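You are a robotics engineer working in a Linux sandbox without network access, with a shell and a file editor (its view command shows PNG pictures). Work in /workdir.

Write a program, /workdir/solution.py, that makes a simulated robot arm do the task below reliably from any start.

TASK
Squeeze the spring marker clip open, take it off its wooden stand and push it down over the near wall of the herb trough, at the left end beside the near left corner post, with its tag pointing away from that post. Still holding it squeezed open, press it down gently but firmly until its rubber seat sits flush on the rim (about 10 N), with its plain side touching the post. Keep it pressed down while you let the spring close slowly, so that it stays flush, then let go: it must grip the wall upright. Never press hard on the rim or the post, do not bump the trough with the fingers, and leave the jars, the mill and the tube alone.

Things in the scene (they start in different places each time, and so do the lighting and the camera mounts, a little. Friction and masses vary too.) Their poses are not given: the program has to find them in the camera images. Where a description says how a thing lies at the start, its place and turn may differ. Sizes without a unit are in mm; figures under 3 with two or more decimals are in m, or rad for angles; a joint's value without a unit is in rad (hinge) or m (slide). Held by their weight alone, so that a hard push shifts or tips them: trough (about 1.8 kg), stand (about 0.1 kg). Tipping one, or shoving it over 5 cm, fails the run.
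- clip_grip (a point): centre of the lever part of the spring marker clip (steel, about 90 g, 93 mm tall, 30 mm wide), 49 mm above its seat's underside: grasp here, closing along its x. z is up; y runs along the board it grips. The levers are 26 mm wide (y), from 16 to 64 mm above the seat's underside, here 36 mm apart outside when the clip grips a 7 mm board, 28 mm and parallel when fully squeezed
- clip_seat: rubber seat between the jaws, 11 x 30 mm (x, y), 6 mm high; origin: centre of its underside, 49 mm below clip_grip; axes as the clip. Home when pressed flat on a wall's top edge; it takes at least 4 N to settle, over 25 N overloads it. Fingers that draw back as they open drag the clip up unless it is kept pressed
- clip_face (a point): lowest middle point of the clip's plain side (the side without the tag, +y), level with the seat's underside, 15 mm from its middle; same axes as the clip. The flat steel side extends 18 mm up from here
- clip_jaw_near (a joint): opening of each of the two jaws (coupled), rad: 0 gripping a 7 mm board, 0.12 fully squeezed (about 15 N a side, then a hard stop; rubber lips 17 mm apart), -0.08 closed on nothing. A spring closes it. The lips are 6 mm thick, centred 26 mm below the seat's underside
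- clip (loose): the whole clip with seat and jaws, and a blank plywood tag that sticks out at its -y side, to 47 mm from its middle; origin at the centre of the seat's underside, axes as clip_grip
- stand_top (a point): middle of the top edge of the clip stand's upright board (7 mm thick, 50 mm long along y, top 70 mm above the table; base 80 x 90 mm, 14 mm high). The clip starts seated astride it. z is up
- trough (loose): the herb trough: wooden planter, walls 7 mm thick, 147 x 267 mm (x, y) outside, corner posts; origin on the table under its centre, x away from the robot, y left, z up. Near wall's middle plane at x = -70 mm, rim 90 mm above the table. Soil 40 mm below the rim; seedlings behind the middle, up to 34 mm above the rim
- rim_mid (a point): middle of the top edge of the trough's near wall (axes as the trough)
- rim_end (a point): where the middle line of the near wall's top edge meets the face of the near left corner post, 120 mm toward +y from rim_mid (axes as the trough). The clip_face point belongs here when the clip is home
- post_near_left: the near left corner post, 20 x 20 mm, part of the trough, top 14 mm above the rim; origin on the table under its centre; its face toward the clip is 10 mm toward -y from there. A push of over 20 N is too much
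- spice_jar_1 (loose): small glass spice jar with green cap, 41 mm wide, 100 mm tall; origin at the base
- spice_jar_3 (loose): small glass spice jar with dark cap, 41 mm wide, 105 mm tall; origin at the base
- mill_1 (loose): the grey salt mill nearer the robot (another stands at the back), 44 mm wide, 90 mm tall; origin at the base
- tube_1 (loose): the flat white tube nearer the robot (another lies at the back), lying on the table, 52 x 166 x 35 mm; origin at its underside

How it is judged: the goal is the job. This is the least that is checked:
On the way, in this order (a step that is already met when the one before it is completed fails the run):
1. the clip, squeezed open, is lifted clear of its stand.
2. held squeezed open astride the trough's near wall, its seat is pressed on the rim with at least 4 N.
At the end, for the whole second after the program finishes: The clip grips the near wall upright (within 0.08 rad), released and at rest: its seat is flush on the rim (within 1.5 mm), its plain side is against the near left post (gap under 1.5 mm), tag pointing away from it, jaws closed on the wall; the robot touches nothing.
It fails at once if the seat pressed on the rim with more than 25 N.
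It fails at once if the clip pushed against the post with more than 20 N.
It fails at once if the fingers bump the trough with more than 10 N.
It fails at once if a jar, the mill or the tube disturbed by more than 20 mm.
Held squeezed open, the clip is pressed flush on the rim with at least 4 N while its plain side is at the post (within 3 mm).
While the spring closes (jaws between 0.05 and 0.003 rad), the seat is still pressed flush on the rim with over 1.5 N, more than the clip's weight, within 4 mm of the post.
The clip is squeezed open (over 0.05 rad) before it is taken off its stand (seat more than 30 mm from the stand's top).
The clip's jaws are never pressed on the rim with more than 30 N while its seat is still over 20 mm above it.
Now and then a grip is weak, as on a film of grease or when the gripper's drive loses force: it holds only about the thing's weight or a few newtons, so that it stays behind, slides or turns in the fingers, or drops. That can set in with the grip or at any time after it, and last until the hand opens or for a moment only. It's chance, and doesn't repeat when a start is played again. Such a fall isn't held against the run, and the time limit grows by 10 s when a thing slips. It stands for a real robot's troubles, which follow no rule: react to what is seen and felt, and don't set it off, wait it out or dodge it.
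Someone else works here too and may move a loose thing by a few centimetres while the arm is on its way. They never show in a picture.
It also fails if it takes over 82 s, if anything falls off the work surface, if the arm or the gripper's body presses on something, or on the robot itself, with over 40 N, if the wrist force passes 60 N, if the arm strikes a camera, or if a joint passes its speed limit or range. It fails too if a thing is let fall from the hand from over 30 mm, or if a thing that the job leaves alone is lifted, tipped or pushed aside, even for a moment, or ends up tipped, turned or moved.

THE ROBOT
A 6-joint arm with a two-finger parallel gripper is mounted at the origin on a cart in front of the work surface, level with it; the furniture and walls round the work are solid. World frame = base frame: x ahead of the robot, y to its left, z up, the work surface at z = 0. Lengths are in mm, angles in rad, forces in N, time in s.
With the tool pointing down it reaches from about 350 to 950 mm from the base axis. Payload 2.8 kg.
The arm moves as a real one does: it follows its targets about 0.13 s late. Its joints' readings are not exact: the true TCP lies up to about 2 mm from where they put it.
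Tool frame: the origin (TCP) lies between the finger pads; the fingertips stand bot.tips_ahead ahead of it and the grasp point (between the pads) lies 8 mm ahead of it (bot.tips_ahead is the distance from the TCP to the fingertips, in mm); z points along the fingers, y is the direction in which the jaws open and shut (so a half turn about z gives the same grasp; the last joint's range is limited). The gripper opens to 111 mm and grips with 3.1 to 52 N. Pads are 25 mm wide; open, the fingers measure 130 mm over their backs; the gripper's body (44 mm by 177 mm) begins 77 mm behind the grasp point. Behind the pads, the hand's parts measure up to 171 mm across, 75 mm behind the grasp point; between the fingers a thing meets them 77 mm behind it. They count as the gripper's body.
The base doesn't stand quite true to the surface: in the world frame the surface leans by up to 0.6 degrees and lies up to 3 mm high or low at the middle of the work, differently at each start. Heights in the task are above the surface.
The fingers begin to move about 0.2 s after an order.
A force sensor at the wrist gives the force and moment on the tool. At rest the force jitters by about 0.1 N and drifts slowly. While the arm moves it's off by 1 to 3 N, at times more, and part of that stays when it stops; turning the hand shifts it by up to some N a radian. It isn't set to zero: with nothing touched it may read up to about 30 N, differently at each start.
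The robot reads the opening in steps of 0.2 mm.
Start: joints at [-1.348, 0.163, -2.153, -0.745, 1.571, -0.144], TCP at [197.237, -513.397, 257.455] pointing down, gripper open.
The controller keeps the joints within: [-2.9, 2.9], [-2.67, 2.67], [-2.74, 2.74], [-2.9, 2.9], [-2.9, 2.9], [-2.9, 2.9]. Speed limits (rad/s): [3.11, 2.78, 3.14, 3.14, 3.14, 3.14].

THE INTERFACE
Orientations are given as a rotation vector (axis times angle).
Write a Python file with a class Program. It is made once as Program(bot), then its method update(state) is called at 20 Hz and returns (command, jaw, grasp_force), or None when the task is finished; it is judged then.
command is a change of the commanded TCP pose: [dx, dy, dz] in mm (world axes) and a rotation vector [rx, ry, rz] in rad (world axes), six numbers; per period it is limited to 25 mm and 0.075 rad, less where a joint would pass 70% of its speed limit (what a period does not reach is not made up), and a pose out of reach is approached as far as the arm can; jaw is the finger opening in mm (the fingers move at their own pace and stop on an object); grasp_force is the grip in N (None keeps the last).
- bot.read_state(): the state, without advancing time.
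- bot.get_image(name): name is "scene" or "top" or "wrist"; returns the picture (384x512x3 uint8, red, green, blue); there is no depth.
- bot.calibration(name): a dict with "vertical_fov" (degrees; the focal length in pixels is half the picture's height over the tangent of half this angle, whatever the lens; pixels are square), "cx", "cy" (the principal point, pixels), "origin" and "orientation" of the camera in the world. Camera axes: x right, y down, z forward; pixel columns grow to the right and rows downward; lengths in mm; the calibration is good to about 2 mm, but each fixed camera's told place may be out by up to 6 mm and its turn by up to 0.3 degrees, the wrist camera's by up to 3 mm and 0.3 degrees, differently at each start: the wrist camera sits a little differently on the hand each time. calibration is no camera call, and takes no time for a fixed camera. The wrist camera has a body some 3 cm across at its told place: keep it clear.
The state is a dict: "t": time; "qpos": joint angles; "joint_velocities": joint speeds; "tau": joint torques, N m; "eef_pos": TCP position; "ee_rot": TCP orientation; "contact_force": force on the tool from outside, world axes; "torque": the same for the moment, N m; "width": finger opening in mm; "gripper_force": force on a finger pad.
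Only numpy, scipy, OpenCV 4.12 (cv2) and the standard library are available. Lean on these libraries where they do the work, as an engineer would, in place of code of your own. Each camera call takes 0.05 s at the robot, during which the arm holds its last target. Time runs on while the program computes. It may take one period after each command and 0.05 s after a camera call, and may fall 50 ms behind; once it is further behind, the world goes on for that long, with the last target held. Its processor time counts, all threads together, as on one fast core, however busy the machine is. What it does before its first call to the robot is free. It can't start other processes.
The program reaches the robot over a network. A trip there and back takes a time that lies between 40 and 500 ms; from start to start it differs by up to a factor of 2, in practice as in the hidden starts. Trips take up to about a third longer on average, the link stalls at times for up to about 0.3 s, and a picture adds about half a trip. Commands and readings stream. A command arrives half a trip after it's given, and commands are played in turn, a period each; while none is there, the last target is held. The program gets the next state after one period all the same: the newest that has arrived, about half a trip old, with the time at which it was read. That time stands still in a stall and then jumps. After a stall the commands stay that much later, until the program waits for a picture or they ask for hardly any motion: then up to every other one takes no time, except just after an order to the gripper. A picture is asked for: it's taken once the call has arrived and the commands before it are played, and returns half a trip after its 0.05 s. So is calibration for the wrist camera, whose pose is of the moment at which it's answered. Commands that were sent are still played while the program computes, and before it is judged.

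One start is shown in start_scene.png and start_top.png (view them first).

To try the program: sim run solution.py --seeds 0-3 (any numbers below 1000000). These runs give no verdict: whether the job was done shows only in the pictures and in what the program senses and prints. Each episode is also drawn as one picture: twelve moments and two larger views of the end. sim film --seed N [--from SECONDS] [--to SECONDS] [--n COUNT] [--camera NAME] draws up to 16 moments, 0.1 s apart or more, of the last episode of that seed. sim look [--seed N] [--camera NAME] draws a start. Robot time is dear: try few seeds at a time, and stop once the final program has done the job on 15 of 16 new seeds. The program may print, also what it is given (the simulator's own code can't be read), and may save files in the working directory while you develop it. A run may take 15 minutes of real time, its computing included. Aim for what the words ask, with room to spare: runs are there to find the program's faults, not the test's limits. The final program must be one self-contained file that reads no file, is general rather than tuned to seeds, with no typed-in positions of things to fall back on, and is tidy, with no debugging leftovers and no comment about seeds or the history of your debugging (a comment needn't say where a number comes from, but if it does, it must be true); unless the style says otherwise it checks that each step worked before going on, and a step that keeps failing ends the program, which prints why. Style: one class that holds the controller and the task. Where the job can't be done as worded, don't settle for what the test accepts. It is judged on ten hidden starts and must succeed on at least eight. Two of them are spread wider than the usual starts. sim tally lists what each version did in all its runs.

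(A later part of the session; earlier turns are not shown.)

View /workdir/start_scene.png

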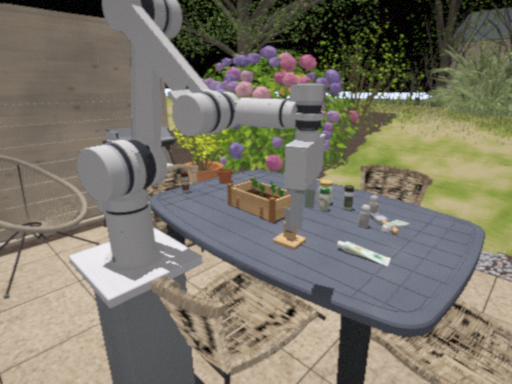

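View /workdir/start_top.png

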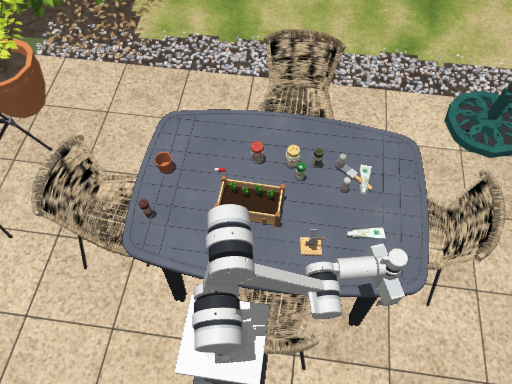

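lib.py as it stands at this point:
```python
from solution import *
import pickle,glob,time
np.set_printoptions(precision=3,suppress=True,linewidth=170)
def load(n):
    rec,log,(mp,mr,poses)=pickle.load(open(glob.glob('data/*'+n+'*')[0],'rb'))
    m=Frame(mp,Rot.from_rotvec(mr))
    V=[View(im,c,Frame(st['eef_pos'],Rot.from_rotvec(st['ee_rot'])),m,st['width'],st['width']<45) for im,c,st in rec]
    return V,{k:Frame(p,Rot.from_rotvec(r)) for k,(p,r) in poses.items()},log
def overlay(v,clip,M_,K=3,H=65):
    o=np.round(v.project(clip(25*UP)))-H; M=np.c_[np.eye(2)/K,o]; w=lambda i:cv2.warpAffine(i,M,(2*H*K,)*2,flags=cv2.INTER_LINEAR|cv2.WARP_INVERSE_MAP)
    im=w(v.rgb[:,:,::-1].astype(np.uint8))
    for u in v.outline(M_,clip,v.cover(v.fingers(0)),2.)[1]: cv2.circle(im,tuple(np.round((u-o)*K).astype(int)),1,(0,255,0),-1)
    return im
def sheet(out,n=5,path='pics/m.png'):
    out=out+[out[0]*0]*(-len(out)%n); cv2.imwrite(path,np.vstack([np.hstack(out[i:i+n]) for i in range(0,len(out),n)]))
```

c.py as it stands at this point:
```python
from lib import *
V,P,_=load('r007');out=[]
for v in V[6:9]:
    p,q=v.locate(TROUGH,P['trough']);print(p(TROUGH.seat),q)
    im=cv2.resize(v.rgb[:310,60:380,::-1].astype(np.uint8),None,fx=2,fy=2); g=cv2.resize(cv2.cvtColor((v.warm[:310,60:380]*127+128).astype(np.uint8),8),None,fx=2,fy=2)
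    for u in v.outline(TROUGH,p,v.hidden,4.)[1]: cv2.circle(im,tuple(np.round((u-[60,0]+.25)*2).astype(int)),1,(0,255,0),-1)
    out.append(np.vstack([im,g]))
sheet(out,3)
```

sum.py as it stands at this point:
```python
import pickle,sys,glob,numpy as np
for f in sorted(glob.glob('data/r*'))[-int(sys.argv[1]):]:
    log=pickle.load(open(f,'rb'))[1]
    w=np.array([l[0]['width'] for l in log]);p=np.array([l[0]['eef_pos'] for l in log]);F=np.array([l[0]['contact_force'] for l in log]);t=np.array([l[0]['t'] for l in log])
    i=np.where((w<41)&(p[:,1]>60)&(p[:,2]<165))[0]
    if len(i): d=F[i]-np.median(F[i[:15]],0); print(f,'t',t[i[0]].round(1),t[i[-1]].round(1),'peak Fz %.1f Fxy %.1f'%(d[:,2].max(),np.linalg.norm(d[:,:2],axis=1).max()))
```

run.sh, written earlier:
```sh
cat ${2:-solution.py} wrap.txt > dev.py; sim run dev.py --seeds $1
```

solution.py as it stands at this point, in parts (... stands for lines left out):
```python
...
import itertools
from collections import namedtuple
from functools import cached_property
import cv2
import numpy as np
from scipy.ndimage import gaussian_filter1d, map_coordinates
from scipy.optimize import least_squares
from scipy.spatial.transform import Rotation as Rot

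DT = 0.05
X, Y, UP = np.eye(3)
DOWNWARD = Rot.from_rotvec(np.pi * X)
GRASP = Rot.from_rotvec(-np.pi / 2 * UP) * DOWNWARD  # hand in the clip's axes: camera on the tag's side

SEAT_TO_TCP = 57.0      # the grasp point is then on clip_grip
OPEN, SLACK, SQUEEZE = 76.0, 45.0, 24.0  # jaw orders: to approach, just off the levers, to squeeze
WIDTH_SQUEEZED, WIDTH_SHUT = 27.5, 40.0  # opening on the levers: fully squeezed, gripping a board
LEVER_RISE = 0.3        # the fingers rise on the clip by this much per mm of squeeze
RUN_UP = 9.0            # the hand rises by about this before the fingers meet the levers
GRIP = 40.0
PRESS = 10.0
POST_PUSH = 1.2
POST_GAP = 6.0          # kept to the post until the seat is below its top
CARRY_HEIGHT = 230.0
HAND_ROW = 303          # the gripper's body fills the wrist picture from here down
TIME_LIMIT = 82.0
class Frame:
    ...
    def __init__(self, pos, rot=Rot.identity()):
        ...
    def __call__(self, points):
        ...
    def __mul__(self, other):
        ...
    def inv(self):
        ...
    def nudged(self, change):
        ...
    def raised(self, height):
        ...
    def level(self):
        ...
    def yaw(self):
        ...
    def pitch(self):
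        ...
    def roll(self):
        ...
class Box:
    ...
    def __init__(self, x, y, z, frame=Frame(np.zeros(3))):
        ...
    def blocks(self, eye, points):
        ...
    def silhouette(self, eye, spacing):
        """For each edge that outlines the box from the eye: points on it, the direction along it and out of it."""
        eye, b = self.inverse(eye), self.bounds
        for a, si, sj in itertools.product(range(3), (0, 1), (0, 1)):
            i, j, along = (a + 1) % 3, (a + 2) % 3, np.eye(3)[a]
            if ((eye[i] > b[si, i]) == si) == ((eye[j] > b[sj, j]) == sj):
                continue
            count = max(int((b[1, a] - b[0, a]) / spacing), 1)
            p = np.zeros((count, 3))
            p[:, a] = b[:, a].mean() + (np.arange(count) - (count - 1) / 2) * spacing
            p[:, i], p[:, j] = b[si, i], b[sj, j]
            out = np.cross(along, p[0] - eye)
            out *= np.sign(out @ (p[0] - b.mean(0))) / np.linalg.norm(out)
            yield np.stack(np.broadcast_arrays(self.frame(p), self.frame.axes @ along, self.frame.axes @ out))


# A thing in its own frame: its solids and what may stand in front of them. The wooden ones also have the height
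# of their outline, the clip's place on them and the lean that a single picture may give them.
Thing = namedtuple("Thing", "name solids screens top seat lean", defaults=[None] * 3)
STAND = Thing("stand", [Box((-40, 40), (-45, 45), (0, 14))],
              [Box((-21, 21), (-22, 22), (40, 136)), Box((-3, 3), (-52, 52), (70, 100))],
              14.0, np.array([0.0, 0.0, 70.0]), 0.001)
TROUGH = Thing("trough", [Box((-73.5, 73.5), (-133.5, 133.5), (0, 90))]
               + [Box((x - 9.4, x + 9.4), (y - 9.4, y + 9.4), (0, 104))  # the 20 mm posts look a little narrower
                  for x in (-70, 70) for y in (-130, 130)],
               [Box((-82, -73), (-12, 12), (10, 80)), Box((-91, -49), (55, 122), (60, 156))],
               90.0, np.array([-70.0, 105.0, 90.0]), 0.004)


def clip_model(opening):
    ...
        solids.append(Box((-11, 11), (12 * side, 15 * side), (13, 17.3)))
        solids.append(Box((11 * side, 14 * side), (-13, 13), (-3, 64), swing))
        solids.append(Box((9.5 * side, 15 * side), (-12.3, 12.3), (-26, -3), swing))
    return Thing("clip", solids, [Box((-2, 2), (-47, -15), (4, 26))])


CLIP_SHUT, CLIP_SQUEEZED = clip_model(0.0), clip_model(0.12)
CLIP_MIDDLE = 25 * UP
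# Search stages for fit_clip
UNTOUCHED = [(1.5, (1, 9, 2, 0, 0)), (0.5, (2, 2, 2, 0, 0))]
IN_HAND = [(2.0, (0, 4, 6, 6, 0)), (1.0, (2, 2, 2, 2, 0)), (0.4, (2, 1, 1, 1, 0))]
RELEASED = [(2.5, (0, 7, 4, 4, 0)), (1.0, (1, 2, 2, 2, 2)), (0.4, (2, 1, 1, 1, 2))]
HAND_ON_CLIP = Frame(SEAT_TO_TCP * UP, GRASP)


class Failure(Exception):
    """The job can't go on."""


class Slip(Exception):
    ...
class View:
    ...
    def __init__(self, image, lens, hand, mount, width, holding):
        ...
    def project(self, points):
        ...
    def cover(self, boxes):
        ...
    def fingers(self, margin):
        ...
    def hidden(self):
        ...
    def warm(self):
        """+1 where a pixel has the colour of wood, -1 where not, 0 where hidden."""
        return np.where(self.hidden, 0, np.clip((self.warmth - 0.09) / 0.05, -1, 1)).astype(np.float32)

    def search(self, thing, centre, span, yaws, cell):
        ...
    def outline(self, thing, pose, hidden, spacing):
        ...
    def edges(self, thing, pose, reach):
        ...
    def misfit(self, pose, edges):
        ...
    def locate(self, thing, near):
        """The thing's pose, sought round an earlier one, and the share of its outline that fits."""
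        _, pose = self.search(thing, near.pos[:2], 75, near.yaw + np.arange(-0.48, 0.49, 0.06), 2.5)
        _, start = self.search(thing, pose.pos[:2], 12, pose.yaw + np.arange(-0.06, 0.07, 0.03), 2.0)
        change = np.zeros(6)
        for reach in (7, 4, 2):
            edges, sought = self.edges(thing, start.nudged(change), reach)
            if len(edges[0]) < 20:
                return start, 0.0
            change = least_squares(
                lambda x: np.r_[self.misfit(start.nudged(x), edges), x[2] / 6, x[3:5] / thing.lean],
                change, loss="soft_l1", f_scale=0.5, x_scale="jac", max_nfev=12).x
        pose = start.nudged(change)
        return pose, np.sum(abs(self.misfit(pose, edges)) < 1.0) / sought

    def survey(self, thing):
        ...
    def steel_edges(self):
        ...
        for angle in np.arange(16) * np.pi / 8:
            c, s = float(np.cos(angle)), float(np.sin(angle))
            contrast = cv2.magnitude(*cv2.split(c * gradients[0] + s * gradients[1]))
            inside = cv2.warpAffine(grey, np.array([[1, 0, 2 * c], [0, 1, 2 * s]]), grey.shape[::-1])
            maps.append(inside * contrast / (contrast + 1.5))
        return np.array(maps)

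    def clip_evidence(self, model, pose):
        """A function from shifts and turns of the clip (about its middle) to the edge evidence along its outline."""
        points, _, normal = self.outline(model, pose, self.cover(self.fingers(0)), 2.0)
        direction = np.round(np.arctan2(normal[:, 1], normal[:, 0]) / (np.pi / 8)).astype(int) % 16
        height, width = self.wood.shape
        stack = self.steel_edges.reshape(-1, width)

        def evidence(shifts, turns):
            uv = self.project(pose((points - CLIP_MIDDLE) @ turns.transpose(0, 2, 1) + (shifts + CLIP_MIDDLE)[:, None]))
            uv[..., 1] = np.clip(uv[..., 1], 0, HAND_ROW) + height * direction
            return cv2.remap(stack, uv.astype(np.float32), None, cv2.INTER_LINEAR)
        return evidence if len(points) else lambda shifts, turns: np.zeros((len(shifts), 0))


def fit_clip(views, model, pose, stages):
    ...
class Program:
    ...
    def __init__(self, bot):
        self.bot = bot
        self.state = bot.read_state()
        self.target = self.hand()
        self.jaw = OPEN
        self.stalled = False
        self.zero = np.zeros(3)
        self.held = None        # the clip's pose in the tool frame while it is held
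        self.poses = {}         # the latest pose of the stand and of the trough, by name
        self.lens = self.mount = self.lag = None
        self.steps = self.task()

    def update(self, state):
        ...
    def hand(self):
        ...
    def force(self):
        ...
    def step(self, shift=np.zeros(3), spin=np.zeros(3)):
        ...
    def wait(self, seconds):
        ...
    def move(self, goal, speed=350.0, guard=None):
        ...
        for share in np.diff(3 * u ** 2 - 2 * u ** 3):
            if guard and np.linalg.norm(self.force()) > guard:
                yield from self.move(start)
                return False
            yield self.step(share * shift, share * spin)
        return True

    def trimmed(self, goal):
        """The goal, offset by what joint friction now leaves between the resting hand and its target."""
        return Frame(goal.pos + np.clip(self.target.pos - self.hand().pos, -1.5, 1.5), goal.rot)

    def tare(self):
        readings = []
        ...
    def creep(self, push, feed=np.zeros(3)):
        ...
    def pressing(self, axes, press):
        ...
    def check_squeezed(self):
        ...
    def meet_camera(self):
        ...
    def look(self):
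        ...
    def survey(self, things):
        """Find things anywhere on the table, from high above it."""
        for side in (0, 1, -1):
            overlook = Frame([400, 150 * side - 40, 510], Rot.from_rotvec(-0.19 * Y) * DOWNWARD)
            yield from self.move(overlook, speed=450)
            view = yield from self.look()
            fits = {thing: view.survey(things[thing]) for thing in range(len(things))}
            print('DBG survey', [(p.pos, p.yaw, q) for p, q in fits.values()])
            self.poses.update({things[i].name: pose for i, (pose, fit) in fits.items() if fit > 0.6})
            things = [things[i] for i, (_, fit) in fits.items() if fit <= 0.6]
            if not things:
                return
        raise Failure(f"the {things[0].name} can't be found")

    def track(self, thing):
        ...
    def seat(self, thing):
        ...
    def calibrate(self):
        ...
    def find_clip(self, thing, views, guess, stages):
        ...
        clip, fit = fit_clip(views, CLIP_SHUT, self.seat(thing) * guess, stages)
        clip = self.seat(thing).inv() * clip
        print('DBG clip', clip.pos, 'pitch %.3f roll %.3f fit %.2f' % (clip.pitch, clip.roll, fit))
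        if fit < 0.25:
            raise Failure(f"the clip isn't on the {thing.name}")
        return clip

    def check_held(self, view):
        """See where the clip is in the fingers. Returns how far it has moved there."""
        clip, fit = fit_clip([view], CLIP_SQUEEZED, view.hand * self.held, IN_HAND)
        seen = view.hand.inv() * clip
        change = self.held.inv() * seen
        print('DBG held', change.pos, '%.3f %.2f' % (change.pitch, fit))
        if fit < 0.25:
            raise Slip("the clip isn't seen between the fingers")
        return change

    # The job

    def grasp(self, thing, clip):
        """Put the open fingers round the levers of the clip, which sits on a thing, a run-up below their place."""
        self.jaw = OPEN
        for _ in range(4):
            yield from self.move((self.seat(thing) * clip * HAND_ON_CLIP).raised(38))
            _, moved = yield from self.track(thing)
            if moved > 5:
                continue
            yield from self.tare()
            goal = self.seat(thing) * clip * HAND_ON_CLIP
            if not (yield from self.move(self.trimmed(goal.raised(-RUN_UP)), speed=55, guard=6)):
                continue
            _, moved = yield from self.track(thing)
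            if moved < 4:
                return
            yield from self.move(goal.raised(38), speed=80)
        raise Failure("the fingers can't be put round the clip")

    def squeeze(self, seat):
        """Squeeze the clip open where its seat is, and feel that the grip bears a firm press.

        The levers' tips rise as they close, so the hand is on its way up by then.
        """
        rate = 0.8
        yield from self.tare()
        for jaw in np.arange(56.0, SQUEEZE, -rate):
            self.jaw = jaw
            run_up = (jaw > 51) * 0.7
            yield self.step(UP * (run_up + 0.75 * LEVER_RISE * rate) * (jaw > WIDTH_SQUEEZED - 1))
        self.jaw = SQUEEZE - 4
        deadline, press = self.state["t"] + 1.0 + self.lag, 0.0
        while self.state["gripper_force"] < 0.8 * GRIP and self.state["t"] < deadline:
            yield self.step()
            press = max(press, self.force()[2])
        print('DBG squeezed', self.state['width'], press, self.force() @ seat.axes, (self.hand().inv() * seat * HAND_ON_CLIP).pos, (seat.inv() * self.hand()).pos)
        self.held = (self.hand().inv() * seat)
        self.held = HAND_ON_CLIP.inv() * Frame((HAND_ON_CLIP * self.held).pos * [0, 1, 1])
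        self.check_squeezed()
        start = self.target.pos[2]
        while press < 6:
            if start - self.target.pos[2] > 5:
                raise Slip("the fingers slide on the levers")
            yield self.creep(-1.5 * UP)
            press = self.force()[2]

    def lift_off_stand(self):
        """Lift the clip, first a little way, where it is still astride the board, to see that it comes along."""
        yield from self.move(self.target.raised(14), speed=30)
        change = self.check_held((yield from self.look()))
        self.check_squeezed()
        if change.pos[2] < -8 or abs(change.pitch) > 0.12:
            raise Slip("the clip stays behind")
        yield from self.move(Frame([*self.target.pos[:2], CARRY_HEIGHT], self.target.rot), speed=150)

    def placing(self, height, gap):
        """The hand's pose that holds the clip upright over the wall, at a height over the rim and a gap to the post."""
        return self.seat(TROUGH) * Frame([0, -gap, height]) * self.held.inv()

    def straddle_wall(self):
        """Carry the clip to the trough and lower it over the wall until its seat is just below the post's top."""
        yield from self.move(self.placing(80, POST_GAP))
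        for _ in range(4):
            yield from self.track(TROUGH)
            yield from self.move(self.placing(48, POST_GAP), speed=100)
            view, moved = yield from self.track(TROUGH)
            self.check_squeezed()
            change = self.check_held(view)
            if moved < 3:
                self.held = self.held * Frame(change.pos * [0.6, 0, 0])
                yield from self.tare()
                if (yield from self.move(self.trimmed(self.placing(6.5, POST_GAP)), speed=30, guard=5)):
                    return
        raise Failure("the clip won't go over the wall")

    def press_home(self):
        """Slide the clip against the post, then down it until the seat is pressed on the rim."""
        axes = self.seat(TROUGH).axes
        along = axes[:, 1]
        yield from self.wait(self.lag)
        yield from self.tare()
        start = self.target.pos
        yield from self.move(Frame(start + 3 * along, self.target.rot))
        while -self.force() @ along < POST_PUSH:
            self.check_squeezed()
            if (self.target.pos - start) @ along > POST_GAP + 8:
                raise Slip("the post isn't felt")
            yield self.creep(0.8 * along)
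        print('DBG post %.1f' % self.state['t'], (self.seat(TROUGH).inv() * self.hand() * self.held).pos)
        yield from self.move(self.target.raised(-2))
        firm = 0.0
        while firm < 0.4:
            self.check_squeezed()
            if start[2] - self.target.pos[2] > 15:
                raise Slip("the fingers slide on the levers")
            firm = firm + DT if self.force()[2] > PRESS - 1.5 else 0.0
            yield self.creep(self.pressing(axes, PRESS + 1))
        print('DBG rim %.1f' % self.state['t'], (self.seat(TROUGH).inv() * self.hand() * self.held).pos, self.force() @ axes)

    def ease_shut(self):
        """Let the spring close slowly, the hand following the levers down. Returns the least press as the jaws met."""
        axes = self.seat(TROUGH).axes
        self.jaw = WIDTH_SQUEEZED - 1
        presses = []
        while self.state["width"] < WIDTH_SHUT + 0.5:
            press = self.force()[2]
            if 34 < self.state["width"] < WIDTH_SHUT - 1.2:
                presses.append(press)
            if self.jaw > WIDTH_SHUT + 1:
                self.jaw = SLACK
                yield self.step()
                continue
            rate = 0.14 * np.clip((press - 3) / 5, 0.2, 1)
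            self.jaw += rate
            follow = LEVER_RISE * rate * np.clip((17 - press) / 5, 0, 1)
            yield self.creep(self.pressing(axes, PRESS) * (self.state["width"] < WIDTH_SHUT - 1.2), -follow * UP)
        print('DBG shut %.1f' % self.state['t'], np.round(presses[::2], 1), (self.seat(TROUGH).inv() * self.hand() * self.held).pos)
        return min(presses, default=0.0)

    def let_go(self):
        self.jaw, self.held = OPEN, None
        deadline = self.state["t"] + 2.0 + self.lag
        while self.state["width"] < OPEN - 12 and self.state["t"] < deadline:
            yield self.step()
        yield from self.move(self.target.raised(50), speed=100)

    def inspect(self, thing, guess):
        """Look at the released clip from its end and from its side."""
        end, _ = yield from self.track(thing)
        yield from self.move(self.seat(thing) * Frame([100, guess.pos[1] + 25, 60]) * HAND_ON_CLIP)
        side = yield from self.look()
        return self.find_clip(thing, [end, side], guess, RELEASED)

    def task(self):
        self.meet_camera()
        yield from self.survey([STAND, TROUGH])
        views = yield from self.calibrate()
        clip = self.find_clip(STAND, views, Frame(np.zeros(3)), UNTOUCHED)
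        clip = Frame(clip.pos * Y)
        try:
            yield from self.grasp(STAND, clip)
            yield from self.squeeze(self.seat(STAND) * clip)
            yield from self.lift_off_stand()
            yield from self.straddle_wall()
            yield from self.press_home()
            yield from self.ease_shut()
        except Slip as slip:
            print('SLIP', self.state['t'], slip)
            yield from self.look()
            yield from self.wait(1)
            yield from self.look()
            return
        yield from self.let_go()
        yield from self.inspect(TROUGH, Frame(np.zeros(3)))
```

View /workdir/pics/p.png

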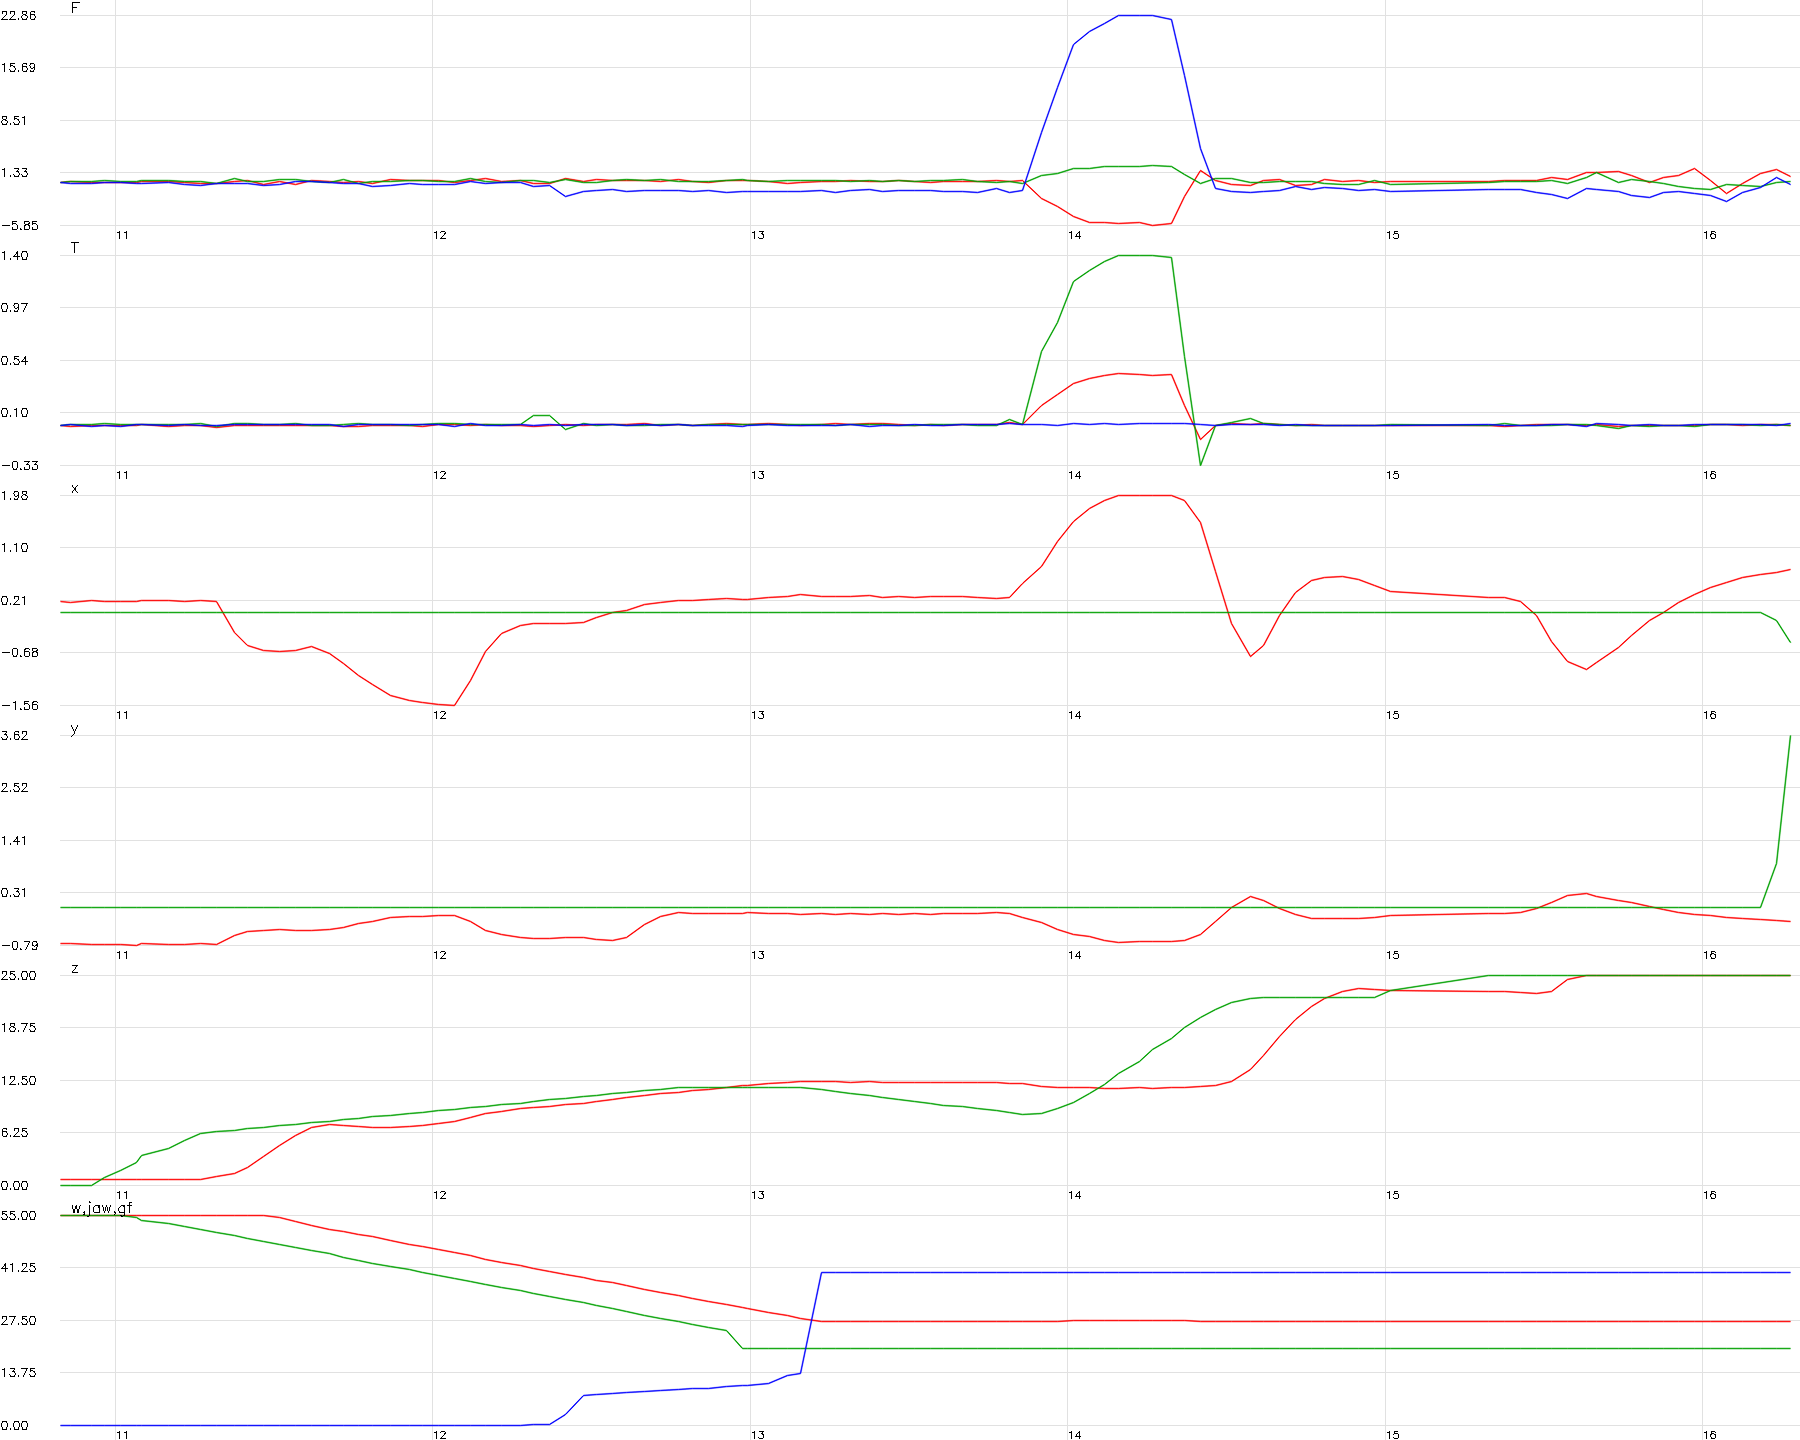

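```bash
cd /workdir; python3 - <<'E'
s=open('solution.py').read()
def between(a,b,new):
    global s
    i=s.index(a); j=s.index(b,i) if b else len(s); s=s[:i]+new+s[j:]
def rep(a,b):
    global s
    assert a in s,a
    s=s.replace(a,b)
rep("OPEN, SLACK, SQUEEZE = 76.0,","OPEN, SLACK, SQUEEZE = 100.0,")
rep("RUN_UP = 9.0 ","RUN_UP = 6.0 ")
rep("Box((-40, 40), (-45, 45), (0, 14))","Box((-39.8, 39.8), (-44.8, 44.8), (0, 14))")
rep("Box((-73.5, 73.5), (-133.5, 133.5), (0, 90))","Box((-74.1, 74.1), (-134, 134), (0, 90))")
rep("  # the 20 mm posts look a little narrower","")
rep("may give them.\n","may give them. Their sizes are as they\n# appear: the bright rim a little wider than it is, the posts and the stand's base a little narrower.\n")
between("CLIP_MIDDLE = 25","HAND_ON_CLIP",'''# How the clip is sought: the height it is turned about, and stages of (step, steps either way in x, y, z, pitch, roll).
UNTOUCHED = 25.0, [(1.5, (1, 9, 2, 0, 0)), (0.5, (2, 2, 2, 0, 0))]
IN_HAND = 50.0, [(1.5, (1, 0, 14, 14, 0)), (0.5, (2, 0, 2, 2, 0))]
RELEASED = 25.0, [(2.5, (0, 7, 4, 4, 0)), (1.0, (1, 2, 2, 2, 2)), (0.4, (2, 1, 1, 1, 2))]
''')
between("    def clip_evidence","class Program",'''    def clip_evidence(self, model, pose, turns, shifts):
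        """The edge evidence along the clip's outline, one row for each turn and shift of it from a pose."""
        points, _, normal = self.outline(model, pose, self.cover(self.fingers(0)), 2.0)
        if not len(points):
            return np.zeros((len(shifts), 0))
        direction = np.round(np.arctan2(normal[:, 1], normal[:, 0]) / (np.pi / 8)).astype(int) % 16
        height, width = self.wood.shape
        uv = self.project(pose(points @ turns.transpose(0, 2, 1) + shifts[:, None]))
        uv[..., 1] = np.clip(uv[..., 1], 0, HAND_ROW) + height * direction
        return cv2.remap(self.steel_edges.reshape(-1, width), uv.astype(np.float32), None, cv2.INTER_LINEAR)


def fit_clip(views, model, pose, search):
    """The clip's pose and the mean edge evidence for it, by grid searches that narrow from a first guess."""
    pivot, fit = search[0] * UP, 0.0
    for step, counts in search[1]:
        grid = np.array(list(itertools.product(*[range(-n, n + 1) for n in counts]))) * step
        turns = Rot.from_rotvec(np.c_[grid[:, 3:] / 45, np.zeros(len(grid))])
        shifts = grid[:, :3] + pivot - turns.apply(pivot)
        evidence = np.hstack([view.clip_evidence(model, pose, turns.as_matrix(), shifts) for view in views])
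        scores = evidence.sum(1) / (evidence.shape[1] + 5)
        best = np.argmax(scores - 0.001 * abs(grid).sum(1))
        pose, fit = pose * Frame(shifts[best], turns[best]), scores[best]
    return pose, fit


''')
rep("        return np.where(self.hidden, 0, np.clip((self.warmth - 0.09) / 0.05, -1, 1)).astype(np.float32)",
"""        sunlit = (self.rgb[..., 0] > 235) & (self.rgb[..., 0] - self.rgb[..., 2] > 15)  # overexposed wood is pale
        warm = np.where(sunlit, 1, np.clip((self.warmth - 0.09) / 0.05, -1, 1))
        return np.where(self.hidden, 0, warm).astype(np.float32)""")
rep("        return pose, np.sum(abs(self.misfit(pose, edges)) < 1.0) / sought","        return pose, np.sum(abs(self.misfit(pose, edges)) < 1.0) / sought * (abs(pose.pos[2]) < 13)")
open('solution.py','w').write(s)
E
cat > c.py <<'E'
from lib import *
import sys
for n in sys.argv[1:]:
    V,P,_=load(n); print(n)
    for v in V:
        if v.holding:
            g=v.hand*HAND_ON_CLIP.inv();p,f=fit_clip([v],CLIP_SQUEEZED,g,IN_HAND);r=g.inv()*p;print('  ',r(50*UP)-50*UP,'%.3f %.2f'%(r.pitch,f))
    for v in V[6:]:
        p,q=v.locate(TROUGH,P['trough']);print('        T',p(TROUGH.seat),round(q,2))
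E
python3 c.py r002 r003 r004 r005 r006 r007
```

```text
r002
   [-1.5    0.017 -5.   ] 0.033 0.49
   [-1.5 -0.  -2.5] 0.011 0.45
   [-1.5   -0.017 -2.5  ] 0.022 0.46
        T [554.876 239.97   95.165] 0.96
        T [554.604 239.914  95.373] 0.98
        T [556.272 241.232  95.189] 0.99
        T [555.519 241.065  94.531] 0.98
r003
   [-0.5 -0.   0. ] 0.011 0.40
   [-0.5 -0.   0. ] 0.011 0.42
   [-0.5 -0.   0.5] 0.000 0.42
        T [405.641 283.448  91.889] 0.96
        T [405.341 282.984  91.612] 0.98
        T [405.948 285.051  91.751] 0.98
        T [405.338 284.739  91.574] 0.98
r004
   [-0.5  0.  -2.5] 0.022 0.46
   [-0.5  0.  -1.5] 0.000 0.46
   [-0.5  0.  -2.5] 0.022 0.43
        T [469.559 212.091  92.247] 0.98
        T [469.195 211.951  91.756] 0.98
        T [470.496 213.803  92.049] 0.99
        T [470.202 213.299  90.351] 1.0
r005
   [ 0.5   -0.033 -9.501] 0.022 0.45
   [ 0.5 -0.  -5. ] 0.000 0.44
   [ 0.5  0.  -6. ] 0.000 0.46
        T [569.673 168.142  91.086] 0.89
        T [569.171 167.934  90.888] 0.91
        T [571.396 169.13   91.235] 0.95
        T [571.183 167.772  90.538] 0.98
r006
   [ 0.5  0.  -6. ] 0.033 0.50
   [ 0.  0. -6.] 0.033 0.49
   [ 0.5   -0.033 -5.001] 0.022 0.52
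   [ 0. -0. -6.] 0.033 0.49
   [-0.  -0.  -4.5] 0.022 0.51
        T [564.306 246.87   91.548] 0.98
        T [565.455 247.42   90.824] 0.98
        T [583.973 237.753  90.315] 0.9
        T [583.68  238.33   90.379] 0.89
        T [584.851 239.225  90.852] 0.9
        T [584.06  238.63   91.777] 0.98
r007
   [-0.  0. -3.] 0.033 0.49
   [ 0. -0. -1.] 0.011 0.45
   [-0.  0. -1.] 0.011 0.48
   [-0.  0. -1.] 0.011 0.48
   [-0.  0. -1.] 0.011 0.49
   [ 0.   0.  -1.5] 0.011 0.46
        T [512.413 155.997  90.801] 0.98
        T [512.149 155.801  90.523] 0.97
        T [512.425 155.77   91.327] 0.98
        T [512.267 155.636  90.689] 0.96
        T [512.298 155.99   90.982] 0.96
        T [512.916 156.069  91.23 ] 0.98
        T [512.848 156.544  90.578] 1.0
```

```bash
cd /workdir; python3 - <<'E'
s=open('solution.py').read()
def between(a,b,new):
    global s
    i=s.index(a); j=s.index(b,i) if b else len(s); s=s[:i]+new+s[j:]
def rep(a,b):
    global s
    assert a in s,a
    s=s.replace(a,b)
between("    def move(","    def trimmed",'''    def move(self, goal, speed=350.0):
        """Move smoothly to a hand pose."""
        shift, spin = goal.pos - self.target.pos, (goal.rot * self.target.rot.inv()).as_rotvec()
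        length = np.linalg.norm(shift)
        seconds = max(1.5 * length / speed, 1.5 * np.linalg.norm(spin) / 1.3, np.sqrt(length / 200), 0.2)
        u = np.linspace(0, 1, int(np.ceil(seconds / DT)) + 1)
        for share in np.diff(3 * u ** 2 - 2 * u ** 3):
            yield self.step(share * shift, share * spin)

    def lower(self, goal, overrun):
        """Move to a hand pose, at most overrun past anything that is felt on the way. Returns False if turned back."""
        yield from self.tare()
        start = self.target
        shift, spin = goal.pos - start.pos, (goal.rot * start.rot.inv()).as_rotvec()
        count = int(np.linalg.norm(shift) * self.lag / overrun / DT) + 1
        for share in [1 / count] * count + [0] * int(self.lag / DT):
            while self.stalled:
                yield self.step()
            if np.linalg.norm(self.force()) > 4:
                yield self.step(4 * UP)
                yield from self.move(start)
                return False
            yield self.step(share * shift, share * spin)
        return True

''')
between("    def check_held","    def grasp",'''    def check_held(self, view):
        """See where the clip is in the fingers. Returns how it has moved there, in its own axes."""
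        clip, fit = fit_clip([view], CLIP_SQUEEZED, view.hand * self.held, IN_HAND)
        change = (view.hand * self.held).inv() * clip
        print('DBG held', change.pos, '%.3f %.2f' % (change.pitch, fit))
        self.check_squeezed()
        if fit < 0.25:
            raise Slip("the clip isn't seen between the fingers")
        return change

    # The job

''')
between("    def grasp","    def press_home",'''    def grasp(self, thing, clip):
        """Put the open fingers round the levers of the clip, which sits on a thing, a run-up below their place."""
        self.jaw = OPEN
        for _ in range(4):
            yield from self.move((self.seat(thing) * clip * HAND_ON_CLIP).raised(38))
            _, moved = yield from self.track(thing)
            if moved > 5:
                continue
            goal = self.seat(thing) * clip * HAND_ON_CLIP
            if not (yield from self.lower(self.trimmed(goal).raised(-RUN_UP), 9.0)):
                continue
            _, moved = yield from self.track(thing)
            if moved < 3:
                return
            yield from self.move(goal.raised(38), speed=80)
        raise Failure("the fingers can't be put round the clip")

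    def squeeze(self, seat):
        """Squeeze the clip open where its seat is, and feel that the grip bears a firm press.

        The levers' tips rise as they close, so the hand is on its way up by then.
        """
        self.jaw = 52.0
        yield from self.tare()
        yield from self.move(self.target.raised(RUN_UP - 2))
        rate = 0.8
        while self.jaw > SQUEEZE:
            self.jaw -= rate
            yield self.step(UP * 0.22 * rate * (self.jaw > WIDTH_SQUEEZED + 2.5))
        deadline, press = self.state["t"] + 0.8 + self.lag, 0.0
        while self.state["gripper_force"] < 0.8 * GRIP and self.state["t"] < deadline:
            yield self.step()
            press = self.force()[2]
        print('DBG squeezed', self.state['width'], press, (seat.inv() * self.hand()).pos)
        self.check_squeezed()
        start = self.target.pos[2]
        while press < 7:
            if start - self.target.pos[2] > 6:
                raise Slip("the fingers slide on the levers")
            yield self.creep(-UP)
            press = self.force()[2]
        offset = (seat.inv() * self.hand() * HAND_ON_CLIP.inv()).pos
        self.held = HAND_ON_CLIP.inv() * Frame(-offset * [0, 1, 1])

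    def lift_off_stand(self):
        """Lift the clip, first a little way, where it is still astride the board, to see that it comes along."""
        yield from self.move(self.target.raised(16), speed=30)
        change = self.check_held((yield from self.look()))
        if change.pos[2] < -8 or abs(change.pitch) > 0.1:
            raise Slip("the clip stays behind")
        self.support = None
        yield from self.move(Frame([*self.target.pos[:2], CARRY_HEIGHT], self.target.rot), speed=150)

    def placing(self, height):
        """The hand's pose that holds the clip upright over the wall, short of the post, at a height over the rim."""
        return self.seat(TROUGH) * Frame([0, -POST_GAP * (3 if self.slid else 1), height]) * self.held.inv()

    def aim(self):
        """Look at the trough and at the clip in the fingers. Returns whether both are where they were thought."""
        view, moved = yield from self.track(TROUGH)
        change = self.check_held(view)
        slid = abs(change.pos[2]) > 5.5 or abs(change.pitch) > 0.07
        if slid:
            self.held, self.slid = self.held * change, True
        self.sight_errors.append(change.pos[0])
        return moved < 2.5 and not slid

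    def straddle_wall(self):
        """Carry the clip to the trough and lower its jaws over the wall."""
        yield from self.move(self.placing(80))
        yield from self.aim()
        for _ in range(5):
            yield from self.move(self.placing(52), speed=100)
            if not (yield from self.aim()):
                continue
            if (yield from self.lower(self.trimmed(self.placing(20)), 2.8)):
                if (yield from self.aim()):
                    self.support = TROUGH
                    return
                yield from self.move(self.target.raised(32), speed=60)
        raise Failure("the clip won't go over the wall")

    def free_from_wall(self):
        """Raise the clip that was grasped on the wall, and set it upright with its jaws still astride."""
        height = (self.seat(TROUGH).inv() * self.target * self.held).pos[2]
        yield from self.move(self.target.raised(max(20 - height, 4)), speed=30)
        yield from self.move(self.placing(20), speed=30)
        yield from self.aim()

    def sink(self):
        """Lower the straddling clip until its seat is halfway between the post's top and the rim."""
        # The clip is truly centred between the fingers; where it seems not to be, the wall seems off by most of that.
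        sideways = -0.6 * np.median(self.sight_errors) * self.seat(TROUGH).axes[:, 0]
        goal = self.trimmed(self.placing(10.0 if self.slid else 6.5))
        if not (yield from self.lower(Frame(goal.pos + sideways, goal.rot), 2.8)):
            raise Slip("the clip touches too early")
        if self.slid:
            raise Slip("the clip has moved in the fingers")

''')
rep("        yield from self.wait(self.lag)\n        yield from self.tare()\n        start","        yield from self.tare()\n        start")
rep("        presses = []\n","        start, presses = self.target.pos[2], []\n")
rep("            press = self.force()[2]\n            if 34 <","""            if start - self.target.pos[2] > 9 or self.state["width"] > self.jaw + 3:
                raise Slip("the grip gives way")
            press = self.force()[2]
            if 34 <""")
between("    def let_go",None,'''    def let_go(self):
        """Open the fingers without letting the spring snap, and draw back."""
        for self.jaw in np.arange(self.state["width"], SLACK + 4, 1.0):
            yield self.step()
        self.jaw, self.held = OPEN, None
        deadline = self.state["t"] + 2.0 + self.lag
        while self.state["width"] < SLACK + 20 and self.state["t"] < deadline:
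            yield self.step()
        yield from self.move(self.target.raised(50), speed=100)

    def inspect(self, guess):
        """Look at the released clip from its end and from its side."""
        thing = self.support
        end, _ = yield from self.track(thing)
        yield from self.move(self.seat(thing) * Frame([100, guess.pos[1] + 25, 60]) * HAND_ON_CLIP)
        side = yield from self.look()
        return self.find_clip(thing, [end, side], guess, RELEASED)

    def attempt(self, clip):
        """Take the clip from where it sits and press it home. Returns the least press while its jaws closed."""
        thing = self.support
        self.slid, self.sight_errors = False, []
        yield from self.grasp(thing, clip)
        yield from self.squeeze(self.seat(thing) * clip)
        if thing is STAND:
            yield from self.lift_off_stand()
            yield from self.straddle_wall()
        else:
            yield from self.free_from_wall()
        yield from self.sink()
        yield from self.press_home()
        return (yield from self.ease_shut())

    def task(self):
        self.meet_camera()
        yield from self.survey([STAND, TROUGH])
        views = yield from self.calibrate()
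        clip = Frame(self.find_clip(STAND, views, Frame(np.zeros(3)), UNTOUCHED).pos * Y)
        for _ in range(4):
            try:
                press = yield from self.attempt(clip)
            except Slip as slip:
                print(f"Weak grip at {self.state['t']:.1f} s: {slip}")
                press = 0.0
                if self.support is None:
                    yield from self.look()
                    yield from self.wait(1)
                    yield from self.look()
                    raise Failure('air')
            if self.held is not None:
                clip = self.seat(self.support).inv() * self.hand() * self.held
            yield from self.let_go()
            clip = yield from self.inspect(Frame(clip.pos * Y + 4 * UP * (press == 0)))
            home = abs(clip.pos[1]) < 3 and clip.pos[2] < 5 and max(abs(clip.pitch), abs(clip.roll)) < 0.06
            if self.support is TROUGH and home and press > 3:
                print(f"Done at {self.state['t']:.1f} s")
                return
            clip = Frame(clip.pos * [0, 1, 1], Rot.from_rotvec(clip.pitch * X))
        raise Failure("the clip won't stay home")
''')
rep("        self.poses = {} ","        self.support = STAND    # what the clip is astride; None while it is carried\n        self.slid = False       # whether it has moved in the present grip\n        self.sight_errors = []  # how far off centre it has looked in that grip\n        self.poses = {} ")
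rep("print('DBG survey', [(p.pos, p.yaw, q) for p, q in fits.values()])","print('DBG survey', [(p.pos.round(), round(float(p.yaw),2), round(float(q),2)) for p, q in fits.values()])")
open('solution.py','w').write(s)
E
cat > r.sh <<'E'
bash run.sh $1 $2 > last.txt; cat last.txt >> all.txt; grep -v -E "DBG (track|shift)|drawn" last.txt | sed -e 's/(forces smoothed.*limit)//' -e 's/  */ /g'
E
bash r.sh 6-13; python3 sum.py 8
```

```text
seed 6: ran (44.9 s, 1.73 s of it while the program computed)
 peaks : {'wrist_N': 24.54, 'joint_speed': 0.4}
 printed:
 DBG survey [(array([ 526., -123., 9.]), -0.17, 1.0), (array([494., 148., 2.]), -1.63, 0.29)]
 DBG survey [(array([558., 191., 7.]), -0.07, 0.93)]
 DBG clip [-0.5 -5. -2.5] pitch 0.000 roll -0.000 fit 0.50
 DBG squeezed 27.144 4.4929381107745145 [-0.308 0.359 58.835]
 DBG held [-0.5 0.556 -0.997] 0.011 0.47
 DBG held [-0.5 0.556 -0.497] 0.011 0.48
 DBG held [-0.5 0. 0. ] 0.000 0.47
 DBG held [-0.5 -0. -0.5] 0.000 0.47
 DBG post 31.7 [0.445 0.463 6.992]
 DBG rim 34.3 [1.057 1.465 0.127] [-5.303 -3.765 11.922]
 DBG shut 39.9 [11.4 11.6 11.6 11.1 11.5 11.7 10.5 10.9 11.4 11.5 10.8 10.8 12.1 11. 10.2 10.6 10.2 10. ] [ 0.505 1.622 -4.693]
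 DBG clip [-1.186 -0.314 -0.373] pitch 0.022 roll 0.031 fit 0.49
 Done at 43.4 s
 data/r009_58342.pkl
seed 7: ran (46.33 s, 1.61 s of it while the program computed)
 peaks : {'wrist_N': 15.75, 'joint_speed': 0.4}
 printed:
 DBG survey [(array([ 543., -259., 4.]), 0.32, 0.96), (array([590., 231., 1.]), 1.39, 0.33)]
 DBG survey [(array([519., 180., 8.]), -0.18, 0.97)]
 DBG clip [-1. -1. -2.5] pitch 0.000 roll -0.000 fit 0.55
 DBG squeezed 27.144 -1.3857499311561443 [ 0.15 1.011 60.714]
 DBG held [-0. 0. -4.5] 0.000 0.46
 DBG held [ 0. -0.556 -2.997] -0.011 0.48
 DBG held [ 0. 0. -3.] 0.000 0.48
 DBG held [-0.5 0. -3. ] 0.000 0.51
 DBG post 32.4 [0.091 2.307 6.621]
 DBG rim 35.6 [ 0.377 4.212 -1.68 ] [-4.395 -7.289 12.38 ]
 DBG shut 41.3 [12.4 12.6 11.8 12. 12.2 12.2 12.7 11.7 12.1 13.7 12.8 13. 13.2 13.6 14. 13.8 13.4 13. ] [ 0.071 4.109 -6.057]
 DBG clip [-1.222 -0.269 -0.998] pitch 0.009 roll 0.009 fit 0.54
 Done at 44.9 s
 data/r008_08029.pkl
seed 8: stopped at 82.00 s: out of time (82.0 s, 2.12 s of it while the program computed)
 peaks : {'wrist_N': 16.23, 'joint_speed': 0.4}; upsets: ['trough was moved 16 mm at 29.0 s']
 printed:
 DBG survey [(array([ 524., -350., 0.]), -0.14, 1.0), (array([602., 211., -5.]), 0.24, 0.41)]
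 DBG survey [(array([594., 233., 3.]), 0.24, 0.94)]
 DBG clip [ 0. 0. -1.] pitch 0.000 roll -0.000 fit 0.48
 DBG squeezed 27.144 -0.7024457743857146 [ 0.461 -0.149 62.264]
 DBG held [ 0. -0. -7.] 0.000 0.40
 DBG held [ 0.5 -0. -0. ] 0.000 0.41
 DBG held [0. 0. 0.] 0.000 0.42
 DBG held [-0. -0. 0.] 0.000 0.47
 Weak grip at 35.0 s: the post isn't felt
 DBG clip [-0.925 -9.23 10.886] pitch 0.013 roll 0.013 fit 0.43
 DBG squeezed 27.144 -0.9176428363654932 [-0.224 -0.833 61.425]
 Weak grip at 47.0 s: the fingers slide on the levers
 DBG clip [-2.714 -6.916 3.488] pitch 0.053 roll 0.053 fit 0.43
 DBG squeezed 27.144 -0.9456175353724001 [-0.006 -0.632 61.735]
 Weak grip at 59.3 s: the fingers slide on the levers
 DBG clip [-0.547 -8.869 3.412] pitch 0.022 roll 0.022 fit 0.44
 DBG squeezed 27.144 -1.5130694017398487 [-0.168 -0.99 61.808]
 DBG held [ 0.5 -0.556 -0.497] -0.011 0.45
 DBG post 76.1 [-0.205 -0.363 6.259]
 DBG rim 76.9 [-1.466 -0.102 2.641] [-2.074 -1.841 10.606]
 data/r011_65860.pkl
seed 9: ran (50.99 s, 1.59 s of it while the program computed)
 peaks : {'wrist_N': 18.23, 'joint_speed': 0.4}; upsets: ['trough was moved 22 mm at 24.6 s']
 printed:
 DBG survey [(array([ 622., -259., 2.]), 0.41, 0.94), (array([572., 71., 2.]), 0.23, 0.97)]
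 DBG clip [ 0. -0.5 -1.5] pitch 0.000 roll -0.000 fit 0.39
 DBG squeezed 27.144 -1.1583737675020211 [ 0.717 0.486 61.369]
 DBG held [ 0. 0. -2.] 0.000 0.37
 DBG held [ 0. -0.556 -1.497] -0.011 0.44
 DBG held [ 0. -1.666 -1.472] -0.033 0.46
 DBG held [-0.5 0. -3. ] 0.000 0.46
 DBG held [ 0. -0.522 -1.997] -0.011 0.44
 DBG held [ 0. -1.128 -0.487] -0.022 0.48
 DBG post 37.5 [0.144 2.58 6.53 ]
 DBG rim 40.6 [ 1.309 3.11 -0.504] [-7.98 -6.001 15.084]
 DBG shut 45.9 [11.6 12. 11.5 10.4 11.6 11.9 11.9 10.5 11.5 11.9 12.2 11.4 9.8 8.8 8.5 8.1 8.4 8. ] [ 0.441 3.388 -5.198]
 DBG clip [-0.164 0.288 1.597] pitch 0.000 roll 0.022 fit 0.48
 Done at 49.5 s
 data/r010_32300.pkl
seed 10: ran (44.33 s, 1.27 s of it while the program computed)
 peaks : {'wrist_N': 16.96, 'joint_speed': 0.4}
 printed:
 DBG survey [(array([ 466., -367., -1.]), 0.35, 0.93), (array([582., 69., 1.]), -0.23, 0.94)]
 DBG clip [ 0. 5. -0.5] pitch 0.000 roll -0.000 fit 0.47
 DBG squeezed 27.144 -0.8124842669909267 [ 0.564 0.5 60.574]
 DBG held [ 0. 0. -0.5] 0.000 0.40
 DBG held [-0.5 -1.144 -0.987] -0.022 0.38
 DBG held [-0.5 -1.144 -0.987] -0.022 0.40
 DBG held [-0.5 -1.144 -0.987] -0.022 0.43
 DBG post 30.8 [0.323 2.166 6.642]
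 DBG rim 33.6 [1.079 3.175 0.108] [-6.713 -3.361 11.671]
 DBG shut 39.3 [12.1 12.4 11.3 12. 11.9 12.4 11.6 11.9 12.1 11.5 12.9 12.9 12.3 11.2 11. 10.6 10.1 10.2] [ 0.415 3.486 -4.552]
 DBG clip [-0.222 -0.589 1.894] pitch 0.013 roll 0.009 fit 0.50
 Done at 42.8 s
 data/r012_90957.pkl
seed 11: ran (43.43 s, 1.16 s of it while the program computed)
 peaks : {'wrist_N': 16.67, 'joint_speed': 0.4}
 printed:
 DBG survey [(array([ 520., -253., 1.]), -0.37, 1.0), (array([553., 118., -5.]), -0.34, 0.96)]
 DBG clip [-1. 1.5 -1.5] pitch 0.000 roll -0.000 fit 0.47
 DBG squeezed 27.144 -1.4666068052384098 [-0.032 0.344 62.592]
 DBG held [ 1.5 -0. -1. ] 0.000 0.46
 DBG held [ 1. 0.556 -1.997] 0.011 0.46
 DBG held [ 1.5 -0. -0.5] 0.000 0.46
 DBG held [ 1.5 -0. -1. ] 0.000 0.49
 DBG post 30.0 [-1.132 0.67 6.264]
 DBG rim 33.2 [1.383 2.961 0.45 ] [-4.912 -5.818 10.907]
 DBG shut 38.5 [13.1 11.7 13.3 13.1 10.9 12.5 12.6 11. 11.5 10.3 9.3 7.7 8.5 8.2 8.3 8. 7.9 8.5] [ 1.619 3.229 -4.103]
 DBG clip [-0.147 -0.549 1.398] pitch 0.009 roll 0.022 fit 0.50
 Done at 42.0 s
 data/r013_78572.pkl
seed 12: ran (44.62 s, 1.48 s of it while the program computed)
 peaks : {'wrist_N': 15.02, 'joint_speed': 0.4}
 printed:
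 DBG survey [(array([ 550., -243., 1.]), -0.39, 1.0), (array([505., 160., -3.]), -0.22, 0.78)]
 DBG clip [-1.5 4. 0. ] pitch 0.000 roll -0.000 fit 0.50
 DBG squeezed 27.299999999999997 -0.6553684910521091 [-0.09 0.824 60.707]
 DBG held [ 0. 1.078 -0.488] 0.022 0.48
 DBG held [0. 0.556 0.003] 0.011 0.40
 DBG held [0. 0.556 0.003] 0.011 0.41
 DBG held [-0.5 0.556 0.003] 0.011 0.47
 DBG post 30.4 [-0.231 1.037 6.638]
 DBG rim 34.0 [ 0.258 2.736 -2.07 ] [-4.814 -5.495 13.047]
 DBG shut 39.5 [11.9 12.3 12.1 12.4 12.4 11.2 12.2 12.2 12.3 13. 13.3 13.6 13.8 14. 13.9 14. 14. 14.1] [-0.048 2.557 -6.486]
 DBG clip [-1.222 1.604 -1.593] pitch 0.022 roll 0.009 fit 0.52
 Done at 43.2 s
 data/r014_24507.pkl
seed 13: ran (46.93 s, 1.76 s of it while the program computed)
 peaks : {'wrist_N': 16.75, 'joint_speed': 0.4}; upsets: ['trough was moved 32 mm at 20.5 s']
 printed:
 DBG survey [(array([ 485., -167., 8.]), -0.5, 1.0), (array([710., 146., 0.]), 1.4, 0.27)]
 DBG survey [(array([644., 200., 5.]), -0.16, 0.9)]
 DBG clip [0.5 6. 1.5] pitch 0.000 roll -0.000 fit 0.49
 DBG squeezed 27.144 -1.5470569441925832 [-0.731 0.915 60.44 ]
 DBG held [ 1. 1.633 -0.473] 0.033 0.44
 DBG held [ 0. 1.65 -2.473] 0.033 0.36
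 DBG held [0.5 0. 0.5] 0.000 0.42
 DBG held [0. 0.556 1.003] 0.011 0.47
 DBG post 32.8 [-0.27 0.164 6.659]
 DBG rim 36.4 [2.511 2.257 0.185] [-5.753 -5.193 10.305]
 DBG shut 41.8 [11.1 10.2 10.2 8.3 7.9 9.2 8.8 7.8 8.6 8.3 8.4 7.9 8.2 8. 8.5 7.6 8.2 8.4 8.4] [ 0.789 1.369 -6.893]
 DBG clip [-0.547 0.091 1.407] pitch 0.009 roll 0.022 fit 0.53
 Done at 45.5 s
 data/r015_35406.pkl
8 run
data/r008_08029.pkl t 29.4 41.6 peak Fz 13.9 Fxy 8.9
data/r009_58342.pkl t 29.2 40.2 peak Fz 14.1 Fxy 7.0
data/r010_32300.pkl t 33.6 46.3 peak Fz 16.5 Fxy 10.0
data/r011_65860.pkl t 29.8 80.0 peak Fz 14.6 Fxy 9.6
data/r012_90957.pkl t 27.4 39.7 peak Fz 15.7 Fxy 8.8
data/r013_78572.pkl t 26.7 38.8 peak Fz 13.4 Fxy 8.5
data/r014_24507.pkl t 27.5 39.7 peak Fz 14.4 Fxy 8.4
data/r015_35406.pkl t 30.2 42.3 peak Fz 12.9 Fxy 9.7
```

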